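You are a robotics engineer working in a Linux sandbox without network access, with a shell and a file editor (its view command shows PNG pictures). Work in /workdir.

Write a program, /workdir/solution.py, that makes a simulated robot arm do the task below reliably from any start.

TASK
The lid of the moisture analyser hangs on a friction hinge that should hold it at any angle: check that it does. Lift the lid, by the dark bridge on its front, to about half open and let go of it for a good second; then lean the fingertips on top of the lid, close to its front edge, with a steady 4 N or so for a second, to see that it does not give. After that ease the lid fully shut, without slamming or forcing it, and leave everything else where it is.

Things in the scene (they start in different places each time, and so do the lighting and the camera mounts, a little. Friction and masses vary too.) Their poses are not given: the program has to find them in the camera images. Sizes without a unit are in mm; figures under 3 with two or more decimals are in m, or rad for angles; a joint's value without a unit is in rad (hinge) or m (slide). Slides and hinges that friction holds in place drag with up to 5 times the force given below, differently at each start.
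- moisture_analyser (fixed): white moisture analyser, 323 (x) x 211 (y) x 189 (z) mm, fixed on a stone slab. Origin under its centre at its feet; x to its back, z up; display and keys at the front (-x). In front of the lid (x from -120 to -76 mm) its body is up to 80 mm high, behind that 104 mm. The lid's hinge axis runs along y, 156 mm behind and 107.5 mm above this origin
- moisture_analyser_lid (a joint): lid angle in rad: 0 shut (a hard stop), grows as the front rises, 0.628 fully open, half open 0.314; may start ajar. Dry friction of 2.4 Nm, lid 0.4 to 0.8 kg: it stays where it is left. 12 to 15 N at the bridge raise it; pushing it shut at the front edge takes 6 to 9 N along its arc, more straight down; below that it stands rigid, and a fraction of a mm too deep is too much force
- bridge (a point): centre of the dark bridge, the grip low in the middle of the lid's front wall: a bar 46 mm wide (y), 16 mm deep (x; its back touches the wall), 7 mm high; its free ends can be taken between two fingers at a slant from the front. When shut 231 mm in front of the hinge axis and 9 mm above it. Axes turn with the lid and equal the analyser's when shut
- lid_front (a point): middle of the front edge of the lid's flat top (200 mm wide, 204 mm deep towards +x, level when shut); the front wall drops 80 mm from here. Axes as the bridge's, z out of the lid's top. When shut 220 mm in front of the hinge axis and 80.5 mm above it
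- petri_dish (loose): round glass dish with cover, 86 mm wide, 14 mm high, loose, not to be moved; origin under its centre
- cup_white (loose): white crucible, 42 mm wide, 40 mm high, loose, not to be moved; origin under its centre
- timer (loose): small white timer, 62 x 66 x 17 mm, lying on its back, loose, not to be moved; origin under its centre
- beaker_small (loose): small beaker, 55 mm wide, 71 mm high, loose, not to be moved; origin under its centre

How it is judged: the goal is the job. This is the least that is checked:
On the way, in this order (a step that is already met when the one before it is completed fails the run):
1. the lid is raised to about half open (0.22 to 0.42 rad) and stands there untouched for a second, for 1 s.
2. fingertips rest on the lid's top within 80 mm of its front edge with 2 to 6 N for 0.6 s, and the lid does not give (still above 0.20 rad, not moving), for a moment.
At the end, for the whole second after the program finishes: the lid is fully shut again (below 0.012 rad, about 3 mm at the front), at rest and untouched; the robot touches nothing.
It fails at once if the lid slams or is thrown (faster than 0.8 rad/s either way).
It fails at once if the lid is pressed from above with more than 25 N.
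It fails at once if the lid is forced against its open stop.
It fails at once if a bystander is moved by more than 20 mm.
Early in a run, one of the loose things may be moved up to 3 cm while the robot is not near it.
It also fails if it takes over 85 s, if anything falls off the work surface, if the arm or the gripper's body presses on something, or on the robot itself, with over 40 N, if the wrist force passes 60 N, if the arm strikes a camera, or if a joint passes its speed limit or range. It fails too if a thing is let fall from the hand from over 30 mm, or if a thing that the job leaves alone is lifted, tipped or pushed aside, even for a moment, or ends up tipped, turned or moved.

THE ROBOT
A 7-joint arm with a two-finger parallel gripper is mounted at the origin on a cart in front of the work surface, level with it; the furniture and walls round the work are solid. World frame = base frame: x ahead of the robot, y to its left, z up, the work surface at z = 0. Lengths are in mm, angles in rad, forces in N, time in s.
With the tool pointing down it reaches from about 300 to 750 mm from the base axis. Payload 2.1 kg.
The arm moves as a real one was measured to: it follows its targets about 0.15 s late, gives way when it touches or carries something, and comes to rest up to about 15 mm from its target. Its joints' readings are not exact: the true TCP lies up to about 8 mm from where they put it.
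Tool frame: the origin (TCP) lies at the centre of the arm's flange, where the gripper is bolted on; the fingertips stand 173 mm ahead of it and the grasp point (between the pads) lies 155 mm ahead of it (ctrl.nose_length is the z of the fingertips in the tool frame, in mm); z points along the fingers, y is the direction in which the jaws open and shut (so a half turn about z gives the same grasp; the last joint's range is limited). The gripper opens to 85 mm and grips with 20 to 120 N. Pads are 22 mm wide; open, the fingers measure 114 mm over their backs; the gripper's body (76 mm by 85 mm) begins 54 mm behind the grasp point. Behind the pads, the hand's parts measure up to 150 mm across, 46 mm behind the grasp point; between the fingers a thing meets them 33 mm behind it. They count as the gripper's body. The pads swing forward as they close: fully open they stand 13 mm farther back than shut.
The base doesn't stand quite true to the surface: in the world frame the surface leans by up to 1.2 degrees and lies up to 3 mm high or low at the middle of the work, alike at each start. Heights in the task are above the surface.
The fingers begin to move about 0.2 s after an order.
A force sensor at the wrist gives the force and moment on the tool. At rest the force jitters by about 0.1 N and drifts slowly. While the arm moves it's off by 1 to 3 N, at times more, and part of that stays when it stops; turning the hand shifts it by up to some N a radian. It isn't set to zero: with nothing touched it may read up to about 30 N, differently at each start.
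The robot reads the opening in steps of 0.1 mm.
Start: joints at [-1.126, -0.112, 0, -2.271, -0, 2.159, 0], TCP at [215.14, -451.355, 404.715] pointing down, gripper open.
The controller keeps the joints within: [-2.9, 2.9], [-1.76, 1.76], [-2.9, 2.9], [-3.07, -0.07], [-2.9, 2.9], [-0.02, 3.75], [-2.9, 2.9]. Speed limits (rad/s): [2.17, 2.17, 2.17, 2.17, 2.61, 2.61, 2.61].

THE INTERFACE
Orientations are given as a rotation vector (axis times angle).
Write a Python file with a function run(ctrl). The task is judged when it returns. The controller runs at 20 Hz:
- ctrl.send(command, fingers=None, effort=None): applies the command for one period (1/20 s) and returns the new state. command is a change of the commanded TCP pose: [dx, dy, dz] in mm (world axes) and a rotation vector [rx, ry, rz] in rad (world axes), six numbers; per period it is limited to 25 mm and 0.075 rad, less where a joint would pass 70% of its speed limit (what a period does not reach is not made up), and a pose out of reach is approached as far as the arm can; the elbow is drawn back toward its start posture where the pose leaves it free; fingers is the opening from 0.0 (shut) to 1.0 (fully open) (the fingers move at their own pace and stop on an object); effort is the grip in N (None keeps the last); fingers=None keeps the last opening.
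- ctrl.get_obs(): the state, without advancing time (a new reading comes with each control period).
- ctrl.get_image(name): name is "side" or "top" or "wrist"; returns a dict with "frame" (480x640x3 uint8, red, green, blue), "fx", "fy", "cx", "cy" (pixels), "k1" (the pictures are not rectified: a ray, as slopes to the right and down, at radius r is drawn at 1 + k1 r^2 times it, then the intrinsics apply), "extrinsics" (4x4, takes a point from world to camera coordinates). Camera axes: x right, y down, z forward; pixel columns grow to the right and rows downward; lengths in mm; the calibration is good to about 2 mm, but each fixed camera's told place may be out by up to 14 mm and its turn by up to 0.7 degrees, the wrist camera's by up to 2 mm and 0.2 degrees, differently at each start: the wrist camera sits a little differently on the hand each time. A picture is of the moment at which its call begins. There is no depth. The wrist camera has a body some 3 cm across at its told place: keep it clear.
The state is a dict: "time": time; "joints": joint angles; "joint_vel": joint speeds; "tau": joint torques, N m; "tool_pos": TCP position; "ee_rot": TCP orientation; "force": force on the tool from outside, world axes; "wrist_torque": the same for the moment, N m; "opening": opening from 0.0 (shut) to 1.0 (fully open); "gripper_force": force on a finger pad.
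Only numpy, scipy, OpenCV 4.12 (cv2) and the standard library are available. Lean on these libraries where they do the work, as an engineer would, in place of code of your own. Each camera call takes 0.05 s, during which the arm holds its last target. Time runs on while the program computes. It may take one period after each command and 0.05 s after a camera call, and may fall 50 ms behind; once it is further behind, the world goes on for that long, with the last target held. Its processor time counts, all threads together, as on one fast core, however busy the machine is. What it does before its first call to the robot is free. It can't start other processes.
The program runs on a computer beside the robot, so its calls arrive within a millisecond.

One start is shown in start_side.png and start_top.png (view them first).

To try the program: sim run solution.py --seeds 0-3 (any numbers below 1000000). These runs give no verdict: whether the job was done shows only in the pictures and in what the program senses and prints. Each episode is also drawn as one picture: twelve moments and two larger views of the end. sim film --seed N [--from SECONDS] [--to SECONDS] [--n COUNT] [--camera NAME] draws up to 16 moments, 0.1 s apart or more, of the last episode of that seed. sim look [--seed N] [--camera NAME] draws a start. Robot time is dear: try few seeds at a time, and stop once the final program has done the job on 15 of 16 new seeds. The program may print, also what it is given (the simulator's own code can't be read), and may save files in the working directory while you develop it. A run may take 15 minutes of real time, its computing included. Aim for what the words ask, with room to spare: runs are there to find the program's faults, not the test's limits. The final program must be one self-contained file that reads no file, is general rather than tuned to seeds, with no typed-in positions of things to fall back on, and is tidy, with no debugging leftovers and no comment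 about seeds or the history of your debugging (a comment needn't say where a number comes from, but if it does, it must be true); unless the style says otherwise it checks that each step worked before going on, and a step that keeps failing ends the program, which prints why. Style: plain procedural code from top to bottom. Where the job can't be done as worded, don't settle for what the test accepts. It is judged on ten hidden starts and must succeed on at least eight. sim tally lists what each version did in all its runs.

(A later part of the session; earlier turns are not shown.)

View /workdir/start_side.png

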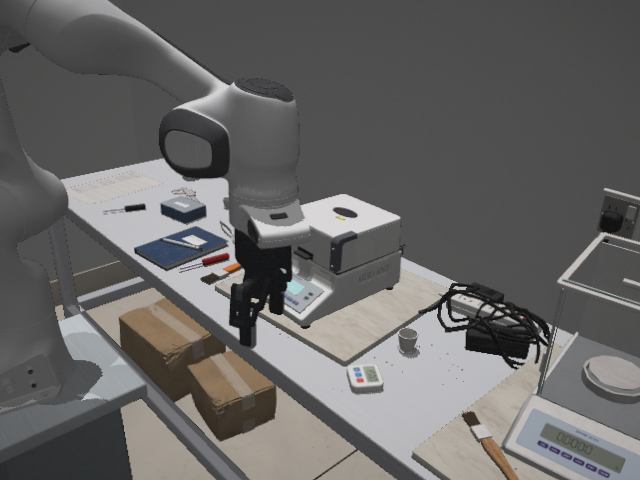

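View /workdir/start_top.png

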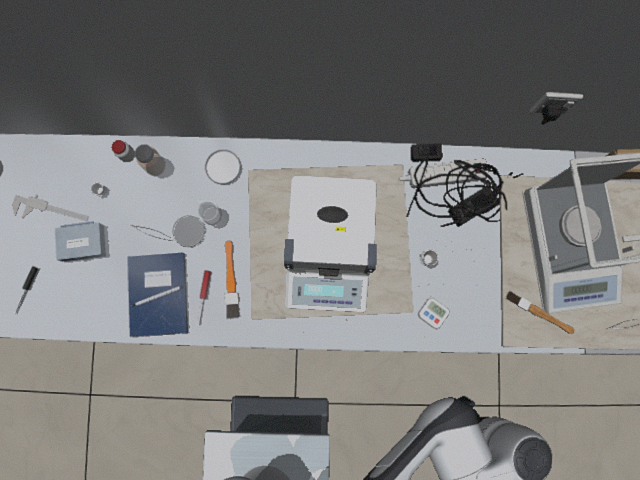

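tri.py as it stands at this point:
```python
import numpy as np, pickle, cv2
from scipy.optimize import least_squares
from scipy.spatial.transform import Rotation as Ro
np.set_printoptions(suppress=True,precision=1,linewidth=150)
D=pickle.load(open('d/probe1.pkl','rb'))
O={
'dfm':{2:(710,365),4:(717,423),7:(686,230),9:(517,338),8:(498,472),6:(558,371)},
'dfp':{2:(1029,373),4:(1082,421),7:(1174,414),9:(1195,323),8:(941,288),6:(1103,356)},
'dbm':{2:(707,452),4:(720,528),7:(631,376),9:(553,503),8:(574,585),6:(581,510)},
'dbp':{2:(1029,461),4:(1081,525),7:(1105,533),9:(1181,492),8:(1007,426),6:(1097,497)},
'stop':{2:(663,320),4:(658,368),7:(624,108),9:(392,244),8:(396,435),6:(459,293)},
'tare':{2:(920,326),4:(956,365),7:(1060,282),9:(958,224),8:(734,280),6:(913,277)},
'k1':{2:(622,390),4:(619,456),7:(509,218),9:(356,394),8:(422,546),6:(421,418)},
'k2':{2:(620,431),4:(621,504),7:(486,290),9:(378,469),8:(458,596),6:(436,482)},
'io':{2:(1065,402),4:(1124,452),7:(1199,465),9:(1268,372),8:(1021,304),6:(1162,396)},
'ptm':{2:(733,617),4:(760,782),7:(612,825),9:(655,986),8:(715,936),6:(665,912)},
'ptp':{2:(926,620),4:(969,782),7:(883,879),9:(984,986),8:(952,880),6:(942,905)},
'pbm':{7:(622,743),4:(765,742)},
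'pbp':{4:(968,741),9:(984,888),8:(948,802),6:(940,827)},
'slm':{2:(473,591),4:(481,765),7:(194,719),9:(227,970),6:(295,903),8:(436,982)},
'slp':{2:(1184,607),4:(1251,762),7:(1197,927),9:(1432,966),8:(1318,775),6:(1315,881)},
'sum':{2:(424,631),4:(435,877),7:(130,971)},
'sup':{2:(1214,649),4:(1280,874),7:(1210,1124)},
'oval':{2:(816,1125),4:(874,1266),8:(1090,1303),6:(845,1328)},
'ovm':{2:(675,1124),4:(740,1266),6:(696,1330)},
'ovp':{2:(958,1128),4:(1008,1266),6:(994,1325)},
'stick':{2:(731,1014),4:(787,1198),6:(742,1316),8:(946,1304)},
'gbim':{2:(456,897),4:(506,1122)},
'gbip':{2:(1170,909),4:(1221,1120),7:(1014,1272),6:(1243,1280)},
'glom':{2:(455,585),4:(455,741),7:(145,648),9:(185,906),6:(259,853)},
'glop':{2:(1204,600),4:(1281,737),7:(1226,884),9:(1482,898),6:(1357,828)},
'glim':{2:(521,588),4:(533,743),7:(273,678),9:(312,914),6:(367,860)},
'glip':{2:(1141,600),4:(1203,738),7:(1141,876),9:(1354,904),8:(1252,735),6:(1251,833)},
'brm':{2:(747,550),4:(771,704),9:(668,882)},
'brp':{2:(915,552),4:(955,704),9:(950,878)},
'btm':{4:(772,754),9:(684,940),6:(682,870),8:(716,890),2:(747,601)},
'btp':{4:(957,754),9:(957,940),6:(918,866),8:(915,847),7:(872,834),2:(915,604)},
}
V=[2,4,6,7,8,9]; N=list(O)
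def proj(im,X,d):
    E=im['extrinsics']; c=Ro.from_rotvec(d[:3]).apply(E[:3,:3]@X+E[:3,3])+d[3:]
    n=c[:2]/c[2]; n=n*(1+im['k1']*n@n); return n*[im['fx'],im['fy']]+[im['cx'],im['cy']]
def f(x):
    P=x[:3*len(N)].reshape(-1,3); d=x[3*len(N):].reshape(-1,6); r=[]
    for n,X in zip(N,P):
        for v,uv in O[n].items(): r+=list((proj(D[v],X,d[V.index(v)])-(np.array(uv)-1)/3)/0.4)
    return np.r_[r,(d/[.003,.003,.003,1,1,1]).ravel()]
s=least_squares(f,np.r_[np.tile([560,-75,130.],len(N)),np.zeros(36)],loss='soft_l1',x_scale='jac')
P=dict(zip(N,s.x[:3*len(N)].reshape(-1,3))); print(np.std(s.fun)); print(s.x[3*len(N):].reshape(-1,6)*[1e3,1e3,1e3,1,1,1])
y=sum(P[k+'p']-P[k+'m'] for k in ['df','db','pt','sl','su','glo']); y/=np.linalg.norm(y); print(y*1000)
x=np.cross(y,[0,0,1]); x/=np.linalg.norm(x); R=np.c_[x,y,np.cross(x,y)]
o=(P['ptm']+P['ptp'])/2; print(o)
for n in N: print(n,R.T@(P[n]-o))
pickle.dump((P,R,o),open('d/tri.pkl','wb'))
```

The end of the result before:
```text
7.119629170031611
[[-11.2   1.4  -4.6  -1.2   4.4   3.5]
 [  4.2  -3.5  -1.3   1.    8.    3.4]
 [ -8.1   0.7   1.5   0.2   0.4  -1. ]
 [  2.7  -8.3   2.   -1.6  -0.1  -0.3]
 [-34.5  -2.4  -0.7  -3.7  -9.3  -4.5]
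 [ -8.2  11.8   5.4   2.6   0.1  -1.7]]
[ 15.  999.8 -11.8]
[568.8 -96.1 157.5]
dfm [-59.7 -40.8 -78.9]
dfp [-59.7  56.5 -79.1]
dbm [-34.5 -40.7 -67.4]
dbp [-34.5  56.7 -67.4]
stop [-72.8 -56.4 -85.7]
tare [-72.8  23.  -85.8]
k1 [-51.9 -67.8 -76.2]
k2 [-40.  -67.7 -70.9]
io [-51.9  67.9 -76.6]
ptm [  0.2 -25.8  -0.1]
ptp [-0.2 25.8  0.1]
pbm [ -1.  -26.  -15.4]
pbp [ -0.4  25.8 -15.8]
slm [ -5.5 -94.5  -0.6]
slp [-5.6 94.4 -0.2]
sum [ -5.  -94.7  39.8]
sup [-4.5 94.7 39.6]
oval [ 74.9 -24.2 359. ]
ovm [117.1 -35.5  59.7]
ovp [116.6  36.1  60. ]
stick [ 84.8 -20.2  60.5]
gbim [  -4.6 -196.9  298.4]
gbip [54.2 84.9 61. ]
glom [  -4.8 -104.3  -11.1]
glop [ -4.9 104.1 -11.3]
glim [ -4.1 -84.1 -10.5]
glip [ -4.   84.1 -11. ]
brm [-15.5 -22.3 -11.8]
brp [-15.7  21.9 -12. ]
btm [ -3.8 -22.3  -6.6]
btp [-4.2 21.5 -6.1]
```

```bash
cd /workdir; python3 - <<'E'
s=open('tri.py').read()
s=s.replace("s=least_squares(f,np.r_[np.tile([560,-75,130.],len(N)),","""def lin(n):
    A=np.zeros((3,3));b=np.zeros(3)
    for v,uv in O[n].items():
        im=D[v];T=np.linalg.inv(im['extrinsics']);d=T[:3,:3]@[(uv[0]/3-im['cx'])/im['fx'],(uv[1]/3-im['cy'])/im['fy'],1];d/=np.linalg.norm(d)
        M=np.eye(3)-np.outer(d,d);A+=M;b+=M@T[:3,3]
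    return np.linalg.solve(A,b)
s=least_squares(f,np.r_[np.concatenate([lin(n) for n in N]),""")
open('tri.py','w').write(s)
E
python3 tri.py
```

```text
1.4231458138827084
[[-7.  -1.8 -2.8  0.1  4.4  5.3]
 [-4.5 -0.3 -0.7 -0.   3.4  2.6]
 [-3.8  1.1  3.   0.2  0.6 -1.1]
 [ 3.7 -6.7  4.8 -1.3 -0.6 -0.2]
 [-0.2 -5.7 -5.5 -3.3 -1.  -3.2]
 [-3.9 14.1  7.5  2.1  0.2 -2.1]]
[ 14.7 999.8 -14.2]
[570.1 -96.3 158.1]
dfm [-59.4 -40.9 -79.7]
dfp [-59.4  56.9 -79.8]
dbm [-34.2 -40.7 -67.9]
dbp [-34.2  57.  -68. ]
stop [-72.6 -56.5 -86.6]
tare [-72.5  23.3 -86.8]
k1 [-51.6 -67.9 -76.9]
k2 [-39.8 -67.9 -71.4]
io [-51.6  68.4 -77.3]
ptm [  0.1 -25.9  -0. ]
ptp [-0.1 25.9  0. ]
pbm [ -0.7 -26.  -15.6]
pbp [ -0.4  25.9 -15.8]
slm [ -5.5 -94.8  -0.7]
slp [-5.3 94.9 -0.5]
sum [ -4.8 -95.   39.8]
sup [-4.7 94.8 39.8]
oval [116.8   0.4  60.1]
ovm [117.3 -35.6  60.1]
ovp [116.8  36.1  60.4]
stick [ 84.3 -20.3  61.3]
gbim [ 54.5 -85.4  61.7]
gbip [54.2 85.  61.4]
glom [  -4.6 -104.7  -11.4]
glop [ -4.7 104.5 -11.5]
glim [ -3.8 -84.2 -10.7]
glip [ -3.8  84.6 -11.3]
brm [-15.2 -22.4 -12.1]
brp [-15.6  22.  -12.3]
btm [ -3.4 -22.4  -6.9]
btp [-3.8 21.7 -6.3]
```

```bash
cd /workdir; cat > conv.py <<'E'
import pickle,numpy as np
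from scipy.spatial.transform import Rotation as Ro
np.set_printoptions(suppress=True,precision=1)
P,R,o=pickle.load(open('d/tri.pkl','rb'))
a=0.02
for n in P:
    p=R.T@(P[n]-o); l=Ro.from_euler('y',-a).apply(p)+[-223.3,0,18]
    print(n,l,Ro.from_euler('y',a).apply(l))
D=pickle.load(open('d/probe1.pkl','rb'))
np.set_printoptions(precision=3)
for im in D:
    if im['name']=='wrist':
        o=im['obs'];T=np.eye(4);T[:3,:3]=Ro.from_rotvec(o['ee_rot']).as_matrix();T[:3,3]=o['tool_pos']
        C=np.linalg.inv(im['extrinsics']@T);print(C[:3,3],Ro.from_matrix(C[:3,:3]).as_rotvec())
E
python3 conv.py; for s in 7 8 9 10 11 12; do sim look --seed $s --camera side >/dev/null; done;  python3 -c "
import cv2,numpy as np
ims=[cv2.resize(cv2.imread(f'pics/look_{i}.png')[150:390,200:520],None,fx=2,fy=2) for i in range(7,13)]
cv2.imwrite('m.png',np.vstack([np.hstack(ims[:3]),np.hstack(ims[3:])]))"
```

View /workdir/m.png

```text
dfm [-281.1  -40.9  -62.9] [-282.3  -40.9  -57.3]
dfp [-281.1   56.9  -63. ] [-282.3   56.9  -57.4]
dbm [-256.1  -40.7  -50.6] [-257.1  -40.7  -45.5]
dbp [-256.1   57.   -50.7] [-257.1   57.   -45.5]
stop [-294.1  -56.5  -70.1] [-295.5  -56.5  -64.2]
tare [-294.    23.3  -70.2] [-295.4   23.3  -64.3]
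k1 [-273.4  -67.9  -59.9] [-274.5  -67.9  -54.4]
k2 [-261.6  -67.9  -54.2] [-262.7  -67.9  -49. ]
io [-273.4   68.4  -60.3] [-274.5   68.4  -54.8]
ptm [-223.2  -25.9   18. ] [-222.8  -25.9   22.4]
ptp [-223.4   25.9   18. ] [-223.    25.9   22.5]
pbm [-223.7  -26.     2.4] [-223.6  -26.     6.8]
pbp [-223.4   25.9    2.2] [-223.3   25.9    6.6]
slm [-228.7  -94.8   17.2] [-228.4  -94.8   21.8]
slp [-228.6   94.9   17.4] [-228.2   94.9   22. ]
sum [-228.9  -95.    57.7] [-227.7  -95.    62.2]
sup [-228.7   94.8   57.7] [-227.5   94.8   62.2]
oval [-107.7    0.4   80.4] [-106.1    0.4   82.6]
ovm [-107.3  -35.6   80.4] [-105.6  -35.6   82.5]
ovp [-107.8   36.1   80.7] [-106.1   36.1   82.9]
stick [-140.2  -20.3   81. ] [-138.6  -20.3   83.8]
gbim [-170.1  -85.4   80.8] [-168.4  -85.4   84.2]
gbip [-170.3   85.    80.4] [-168.7   85.    83.8]
glom [-227.6 -104.7    6.5] [-227.5 -104.7   11. ]
glop [-227.8  104.5    6.4] [-227.6  104.5   11. ]
glim [-226.9  -84.2    7.2] [-226.7  -84.2   11.8]
glip [-226.9   84.6    6.7] [-226.7   84.6   11.2]
brm [-238.3  -22.4    5.6] [-238.1  -22.4   10.4]
brp [-238.7   22.     5.4] [-238.5   22.    10.2]
btm [-226.6  -22.4   11.1] [-226.3  -22.4   15.6]
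btp [-227.    21.7   11.6] [-226.7   21.7   16.2]
[-74.937  -6.134  30.208] [-0.236  0.235 -1.556]
[-74.938  -6.012  30.202] [-0.235  0.235 -1.558]
[-74.944  -5.993  30.195] [-0.235  0.235 -1.558]
[-74.942  -5.972  30.202] [-0.235  0.235 -1.558]
[-74.952  -5.979  30.212] [-0.235  0.235 -1.558]
[-75.112  -5.861  30.119] [-0.235  0.234 -1.558]
[-74.975  -5.991  30.195] [-0.235  0.235 -1.558]
[-74.992  -5.959  30.197] [-0.235  0.235 -1.558]
```

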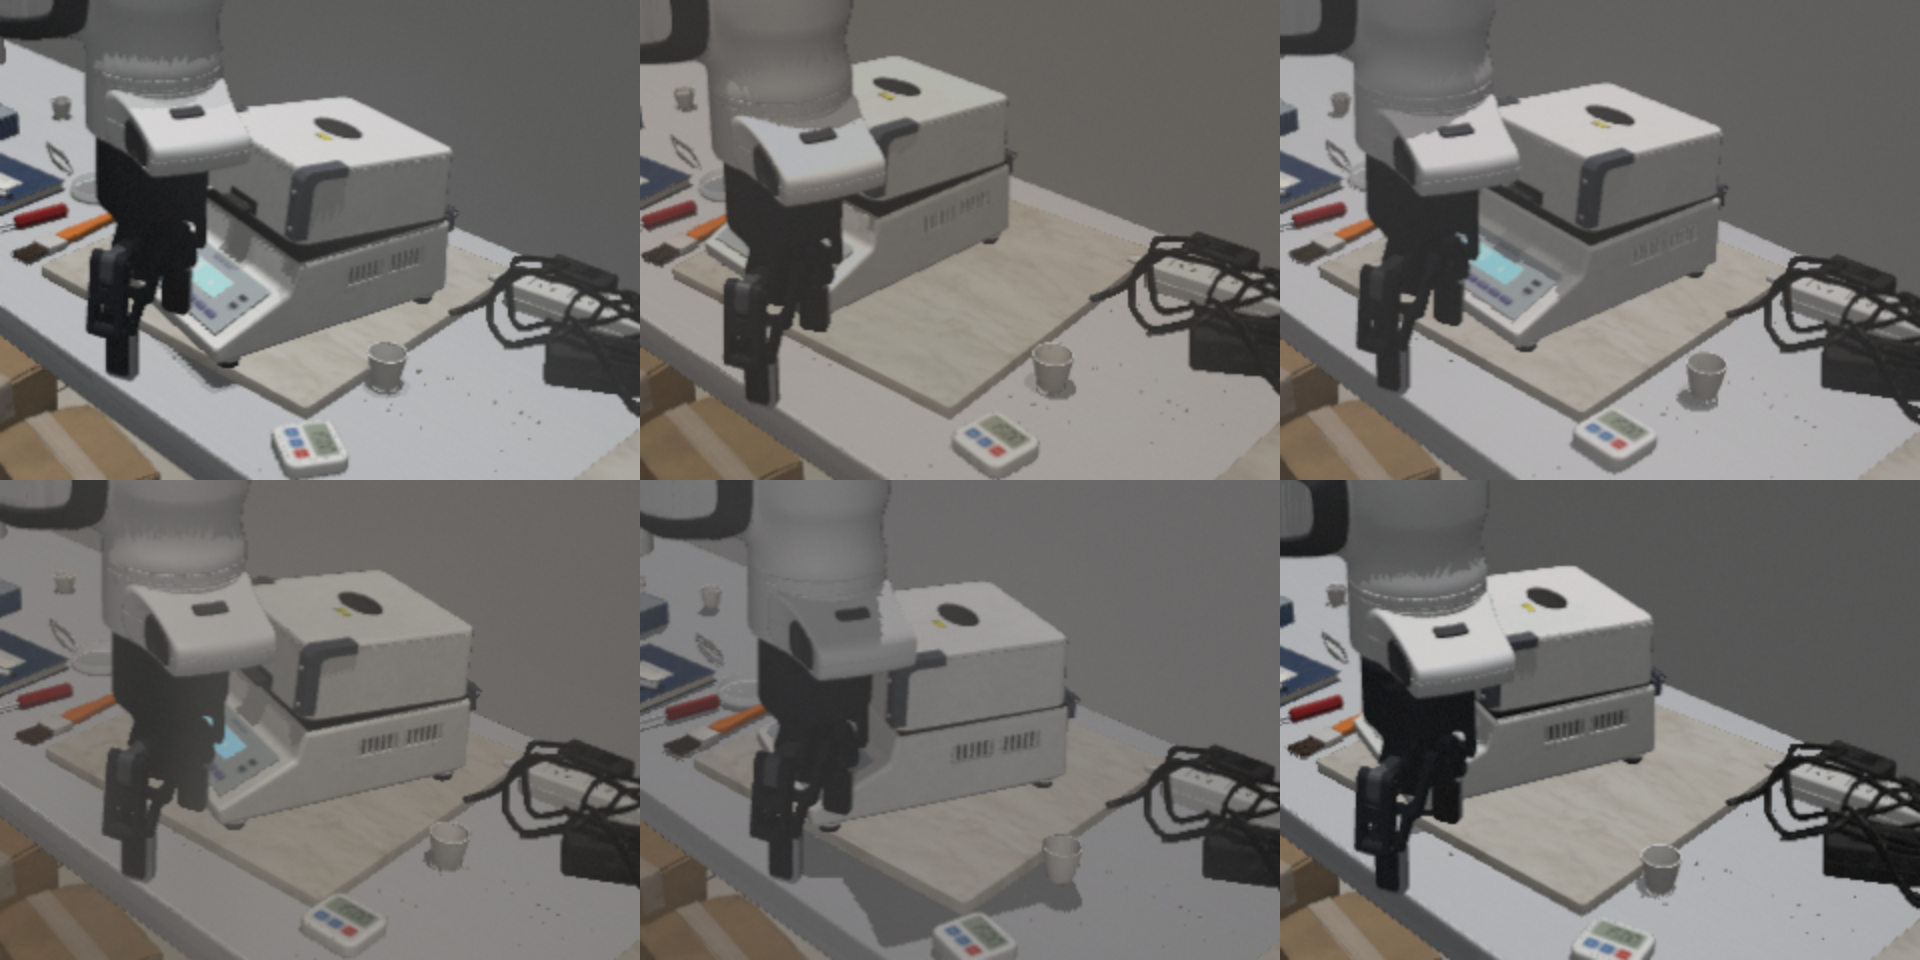

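```bash
cd /workdir; cat > vis.py <<'E'
"""Check the friction hinge of the moisture analyser: lift the lid, let go, lean on it, shut it.

Lengths in mm, angles in rad, forces in N. Poses are 4x4 matrices. The analyser's pose ("hinge")
has its origin in the middle of the hinge axis, x to the back and z up; the lid's frame is the
same one turned about y by the lid angle. The hand's pose is that of the shut fingertips.
"""
import cv2
import numpy as np
from scipy.ndimage import map_coordinates
from scipy.optimize import least_squares
from scipy.spatial.transform import Rotation

DT = 0.05
LID_TOP = 80.5              # above the hinge axis
HINGE_HEIGHT = 130.0        # above the work surface, slab included; only a first guess for the cameras
OVAL_X, OVAL_RADII = -107.5, (20.0, 36.0)       # the dark window in the lid's top


class Failure(Exception):
    """A step did not work; the message says why."""


def pose(position=(0, 0, 0), rotvec=(0, 0, 0)):
    matrix = np.eye(4)
    matrix[:3, :3] = Rotation.from_rotvec(rotvec).as_matrix()
    matrix[:3, 3] = position
    return matrix


def transform(matrix, points):
    return np.asarray(points, float) @ matrix[:3, :3].T + matrix[:3, 3]


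def lid_frame(hinge, angle):
    return hinge @ pose(rotvec=(0, angle, 0))


# ---------------------------------------------------------------- vision

def project(image, points):
    camera = transform(image["extrinsics"], points)
    slopes = camera[..., :2] / camera[..., 2:]
    slopes = slopes * (1 + image["k1"] * (slopes ** 2).sum(-1, keepdims=True))
    return slopes * (image["fx"], image["fy"]) + (image["cx"], image["cy"])


def find_lid(image):
    """Rough pose of the analyser: match a drawing of the lid's top to the picture, seen in plan."""
    cell, half = 4.0, 35
    xs, ys = np.arange(300, 1000, cell), np.arange(-550, 550, cell)
    plane = np.stack(np.meshgrid(xs, ys, [HINGE_HEIGHT + LID_TOP], indexing="ij"), -1)[:, :, 0]
    grey = cv2.cvtColor(image["frame"], cv2.COLOR_RGB2GRAY).astype(np.float32)
    plan = cv2.remap(grey, project(image, plane).astype(np.float32), None, cv2.INTER_LINEAR)
    dx, dy = np.mgrid[-half:half + 1, -half:half + 1] * cell
    best = (-1.0, None)
    for yaw in np.arange(-0.8, 0.81, 0.05):
        x = OVAL_X + dx * np.cos(yaw) + dy * np.sin(yaw)
        y = np.abs(dy * np.cos(yaw) - dx * np.sin(yaw))
        oval = np.hypot((x - OVAL_X) / OVAL_RADII[0], y / OVAL_RADII[1]) < 1
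        guards = (x > -228) & (x < -170) & (y > 85) & (y < 104)
        top = (x > -218) & (x < -25) & (y < 96)
        match = cv2.matchTemplate(plan, (~(oval | guards)).astype(np.float32), cv2.TM_CCOEFF_NORMED,
                                  mask=(top | guards).astype(np.float32))
        _, score, _, (col, row) = cv2.minMaxLoc(np.nan_to_num(match, posinf=0, neginf=0))
        if score > best[0]:
            centre = pose((xs[row + half], ys[col + half], HINGE_HEIGHT), (0, 0, yaw))
            best = (score, centre @ pose((-OVAL_X, 0, 0)))
    print('match',best[0])
    if best[0] < 0.5:
        raise Failure("the analyser is not to be seen in the picture")
    return best[1]


def edge_model():
    """Points on the analyser's clear edges: position, direction along the edge, direction to its
    bright side, and whether the point turns with the lid."""
    rows = []

    def line(start, end, bright, count, on_lid):
        start, end = np.array(start, float), np.array(end, float)
        along = (end - start) / np.linalg.norm(end - start)
        for share in (np.arange(count) + 0.5) / count:
            rows.append([*(start + share * (end - start)), *along, *bright, on_lid])

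    def panel(x, y):
        return x, y, -57.35 + 0.470 * (x + 282.3)

    def panel_box(x0, x1, y0, y1, inwards, across, along, inset):
        up = np.array([0.905, 0, 0.425]) * inwards
        line(panel(x0, y0 + inset), panel(x0, y1 - inset), up, across, 0)
        line(panel(x1, y0 + inset), panel(x1, y1 - inset), -up, across, 0)
        line(panel(x0 + inset, y0), panel(x1 - inset, y0), (0, inwards, 0), along, 0)
        line(panel(x0 + inset, y1), panel(x1 - inset, y1), (0, -inwards, 0), along, 0)

    panel_box(-282.3, -257.1, -40.8, 56.9, 1, 14, 7, 2)                     # display
    for y in np.linspace(-56.5, 23.3, 5):                                   # row of keys
        panel_box(-298.6, -292.3, y - 8.7, y + 8.7, -1, 3, 1, 2.5)
    for x in (-274.5, -262.7):                                              # two side keys
        panel_box(x - 2.8, x + 2.8, -73.8, -62.0, -1, 3, 2, 1.5)
    panel_box(-285.5, -263.5, 64.8, 72.0, -1, 2, 5, 1.5)                    # switch
    line((-223.3, -24, 18), (-223.3, 24, 18), (0, 0, 1), 16, 1)             # plate behind the bridge
    for s in (-1, 1):
        line((-223.3, 25.9 * s, 10), (-223.3, 25.9 * s, 17), (0, s, 0), 4, 1)
        line((-227, 84.5 * s, 12), (-227, 84.5 * s, 62), (0, -s, 0), 12, 1)             # corner guards
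        line((-227.7, 104.6 * s, 12), (-227.7, 104.6 * s, 62), (0, s, 0), 12, 1)
        line((-227.7, 89 * s, 6.5), (-227.7, 102 * s, 6.5), (0, 0, -1), 5, 1)
        line((-208, 85.2 * s, 81), (-173, 85.2 * s, 81), (0, -s, 0), 7, 1)
        line((-170.2, 87 * s, 81), (-170.2, 97 * s, 81), (1, 0, 0), 4, 1)
    for turn in np.linspace(0, 2 * np.pi, 28, endpoint=False):
        c, s = np.cos(turn), np.sin(turn)
        along = np.array([-OVAL_RADII[0] * s, OVAL_RADII[1] * c, 0])
        along /= np.linalg.norm(along)
        rows.append([OVAL_X + OVAL_RADII[0] * c, OVAL_RADII[1] * s, LID_TOP, *along, along[1], -along[0], 0, 1])
    rows = np.array(rows)
    return rows[:, 0:3], rows[:, 3:6], rows[:, 6:9], rows[:, 9:] > 0


EDGE_POINTS, EDGE_ALONG, EDGE_BRIGHT, EDGE_ON_LID = edge_model()


def place_model(hinge, angle, points):
    return np.where(EDGE_ON_LID, transform(lid_frame(hinge, angle), points), transform(hinge, points))


def project_edges(image, hinge, angle):
    """Pixels of the edge points, their normals towards the bright side, and which are in clear view."""
    pixels, along, bright = (project(image, place_model(hinge, angle, EDGE_POINTS + step))
                             for step in (0, EDGE_ALONG, EDGE_BRIGHT))
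    along, bright = along - pixels, bright - pixels
    scale = np.linalg.norm(along, axis=1, keepdims=True)
    normals = along[:, ::-1] * (1, -1) / scale
    side = (normals * bright).sum(1, keepdims=True)
    col, row = pixels.T
    inside = (col > 8) & (col < 632) & (row > 8) & (row < 460)
    behind_fingers = (row > 315) & ((col < 185) | (col > 405))
    grazing = np.abs(side / scale)[:, 0] < 0.25
    return pixels, normals * np.sign(side), inside & ~behind_fingers & ~grazing


def edge_image(image):
    """Logarithm of the blue channel: shadows scale it evenly and the display stands out."""
    return cv2.GaussianBlur(np.log(image["frame"][..., 2].astype(np.float32) + 15), (0, 0), 0.8)


def search_pose(image, hinge, angle):
    """Try lid angles and turns of the analyser, each with every shift across the picture, and
    return the pose whose edges agree best with the picture's."""
    reach, shrink = 20, 4
    small = cv2.resize(edge_image(image), None, fx=1 / shrink, fy=1 / shrink, interpolation=cv2.INTER_AREA)
    slope = np.dstack(np.gradient(small)[::-1])
    slope /= np.linalg.norm(slope, axis=2, keepdims=True) + 0.05
    slope = np.pad(slope, ((reach, reach), (reach, reach), (0, 0)))
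    windows = np.lib.stride_tricks.sliding_window_view(slope, (2 * reach + 1,) * 2, (0, 1))
    camera = np.linalg.inv(image["extrinsics"])
    pivot = pose((-220, 0, 0))
    best = (-np.inf,)
    for yaw in np.linspace(-0.08, 0.08, 5):
        for depth in (-24, -12, 0, 12, 24):
            trial = pose(depth * camera[:3, 2]) @ hinge @ pivot @ pose(rotvec=(0, 0, yaw)) @ np.linalg.inv(pivot)
            for lid in angle + np.arange(0, 0.2, 0.025):
                pixels, normals, seen = project_edges(image, trial, lid)
                col, row = (pixels[seen] // shrink).astype(int).T
                score = np.einsum("nc,ncij->ij", normals[seen].astype(np.float32), windows[row, col])
                if score.max() > best[0]:
                    best = (score.max(), trial, lid, np.unravel_index(score.argmax(), score.shape))
    _, trial, lid, (row, col) = best
    distance = transform(image["extrinsics"] @ trial @ pivot, (0, 0, 0))[2]
    shift = np.array([col - reach, row - reach, 0]) * shrink * distance / image["fx"]
    return pose(camera[:3, :3] @ shift) @ trial, lid


def fit_pose(image, hinge, angle):
    """Refine the analyser's pose and the lid angle on the edges in a wrist picture. Also returns the
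    share of the model's edges that the picture bears out, on the lid or the body, whichever is less."""
    picture = edge_image(image)
    for reach in (12, 8, 5, 3, 3):
        pixels, normals, seen = project_edges(image, hinge, angle)
        offsets = np.arange(-reach, reach + 0.1, 0.25)
        samples = pixels[:, None] + offsets[:, None] * normals[:, None]
        profile = map_coordinates(picture, [samples[..., 1], samples[..., 0]], order=1, mode="nearest")
        rise = profile[:, 6:] - profile[:, :-6]
        peak = (np.minimum(rise, 0.12) * (1 - 0.3 * np.abs(offsets[3:-3]) / reach) + 0.1 * rise).argmax(1)
        weight = np.maximum(rise, 0) ** 3 * (np.abs(np.arange(rise.shape[1]) - peak[:, None]) <= 8)
        found = seen & (rise.max(1) > 0.04)
        edges = pixels + normals * (weight @ offsets[3:-3] / (weight.sum(1) + 1e-12))[:, None]

        def misfit(x):
            moved = hinge @ pose(x[:3], x[3:6])
            gap = project(image, place_model(moved, x[6], EDGE_POINTS)) - edges
            return np.r_[(gap * normals).sum(1) * found, moved[2, :2] / 0.02]

        fit = least_squares(misfit, [0, 0, 0, 0, 0, 0, angle], loss="cauchy", f_scale=reach / 6,
                            x_scale=[1, 1, 1] + [0.005] * 4, max_nfev=12)
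        hinge, angle = hinge @ pose(fit.x[:3], fit.x[3:6]), fit.x[6]
    good = found & (np.abs(fit.fun[:-2]) < 1.2)
    on_lid = EDGE_ON_LID[:, 0]
    global DBG; DBG=(pixels,edges,seen,found,fit.fun[:-2],normals)
    return hinge, angle, min(good[part].sum() / max(seen[part].sum(), 20) for part in (on_lid, ~on_lid))
E
cat > tv.py <<'E'
import vis,pickle,time,cv2,numpy as np
from vis import *
np.set_printoptions(suppress=True,precision=3,linewidth=150)
def draw(im):
    a=cv2.resize((255*(im['frame'][...,::-1]/255.)**.7).astype(np.uint8),None,fx=2,fy=2,interpolation=cv2.INTER_CUBIC)
    p,e,s,f,r,n=vis.DBG
    for i in np.where(s)[0]:
        cv2.circle(a,tuple(int(v) for v in (p[i]*2+.5)*16),32,(0,255,0) if f[i] and abs(r[i])<.6 else (0,255,255) if f[i] and abs(r[i])<1.2 else (0,0,255),-1,cv2.LINE_AA,4)
    return a
if __name__=='__main__':
  D=pickle.load(open('d/probe1.pkl','rb'))
  t=time.process_time();H0=find_lid(D[0]);print(H0,time.process_time()-t)
  A=[]
  for i in [2,4,5,6,7,9]:
    t=time.process_time();H,a=search_pose(D[i],H0,0);t1=time.process_time();print(transform(H,(-223,0,0)),a)
    H,a,q=fit_pose(D[i],H,a);print(i,transform(H,(-223,0,0)),Rotation.from_matrix(H[:3,:3]).as_rotvec(),round(a,4),q,t1-t,time.process_time()-t1)
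    A.append(draw(D[i]))
  cv2.imwrite('m.png',np.vstack([np.hstack(A[:2]),np.hstack([A[2],A[5]])]))
E
python3 tv.py
```

View /workdir/m.png

```text
match 0.9539538621902466
[[  1.   -0.    0.  779.5]
 [  0.    1.    0.  -74. ]
 [  0.    0.    1.  130. ]
 [  0.    0.    0.    1. ]] 0.2710678470000001
[577.023 -97.532 123.86 ] 0.07500000000000001
2 [579.157 -97.447 132.381] [-0.013  0.003 -0.012] 0.0168 0.7575757575757576 0.7248598920000002 0.08814258499999994
[575.967 -96.424 130.105] 0.05
4 [575.475 -96.899 136.138] [-0.014 -0.007 -0.013] 0.0232 0.8 0.6848179290000003 0.06013505299999977
[575.613 -97.776 133.883] 0.025
5 [572.164 -96.073 136.905] [-0.011 -0.009 -0.012] 0.0219 0.8522727272727273 0.5487937610000002 0.05911408600000012
[573.647 -98.025 135.982] 0.025
6 [569.629 -96.372 137.271] [-0.011 -0.008 -0.016] 0.021 0.8928571428571429 0.46596370000000054 0.0548147099999996
[ 563.65  -101.945  143.5  ] 0.0
7 [ 570.304 -100.158  134.035] [-0.019  0.006 -0.029] 0.0205 0.7435897435897436 0.4645270849999994 0.08710209899999999
[571.957 -92.347 135.881] 0.025
9 [568.341 -91.463 137.519] [-0.    -0.019 -0.005] 0.0195 0.9142857142857143 0.44011743300000017 0.06894218500000004
```

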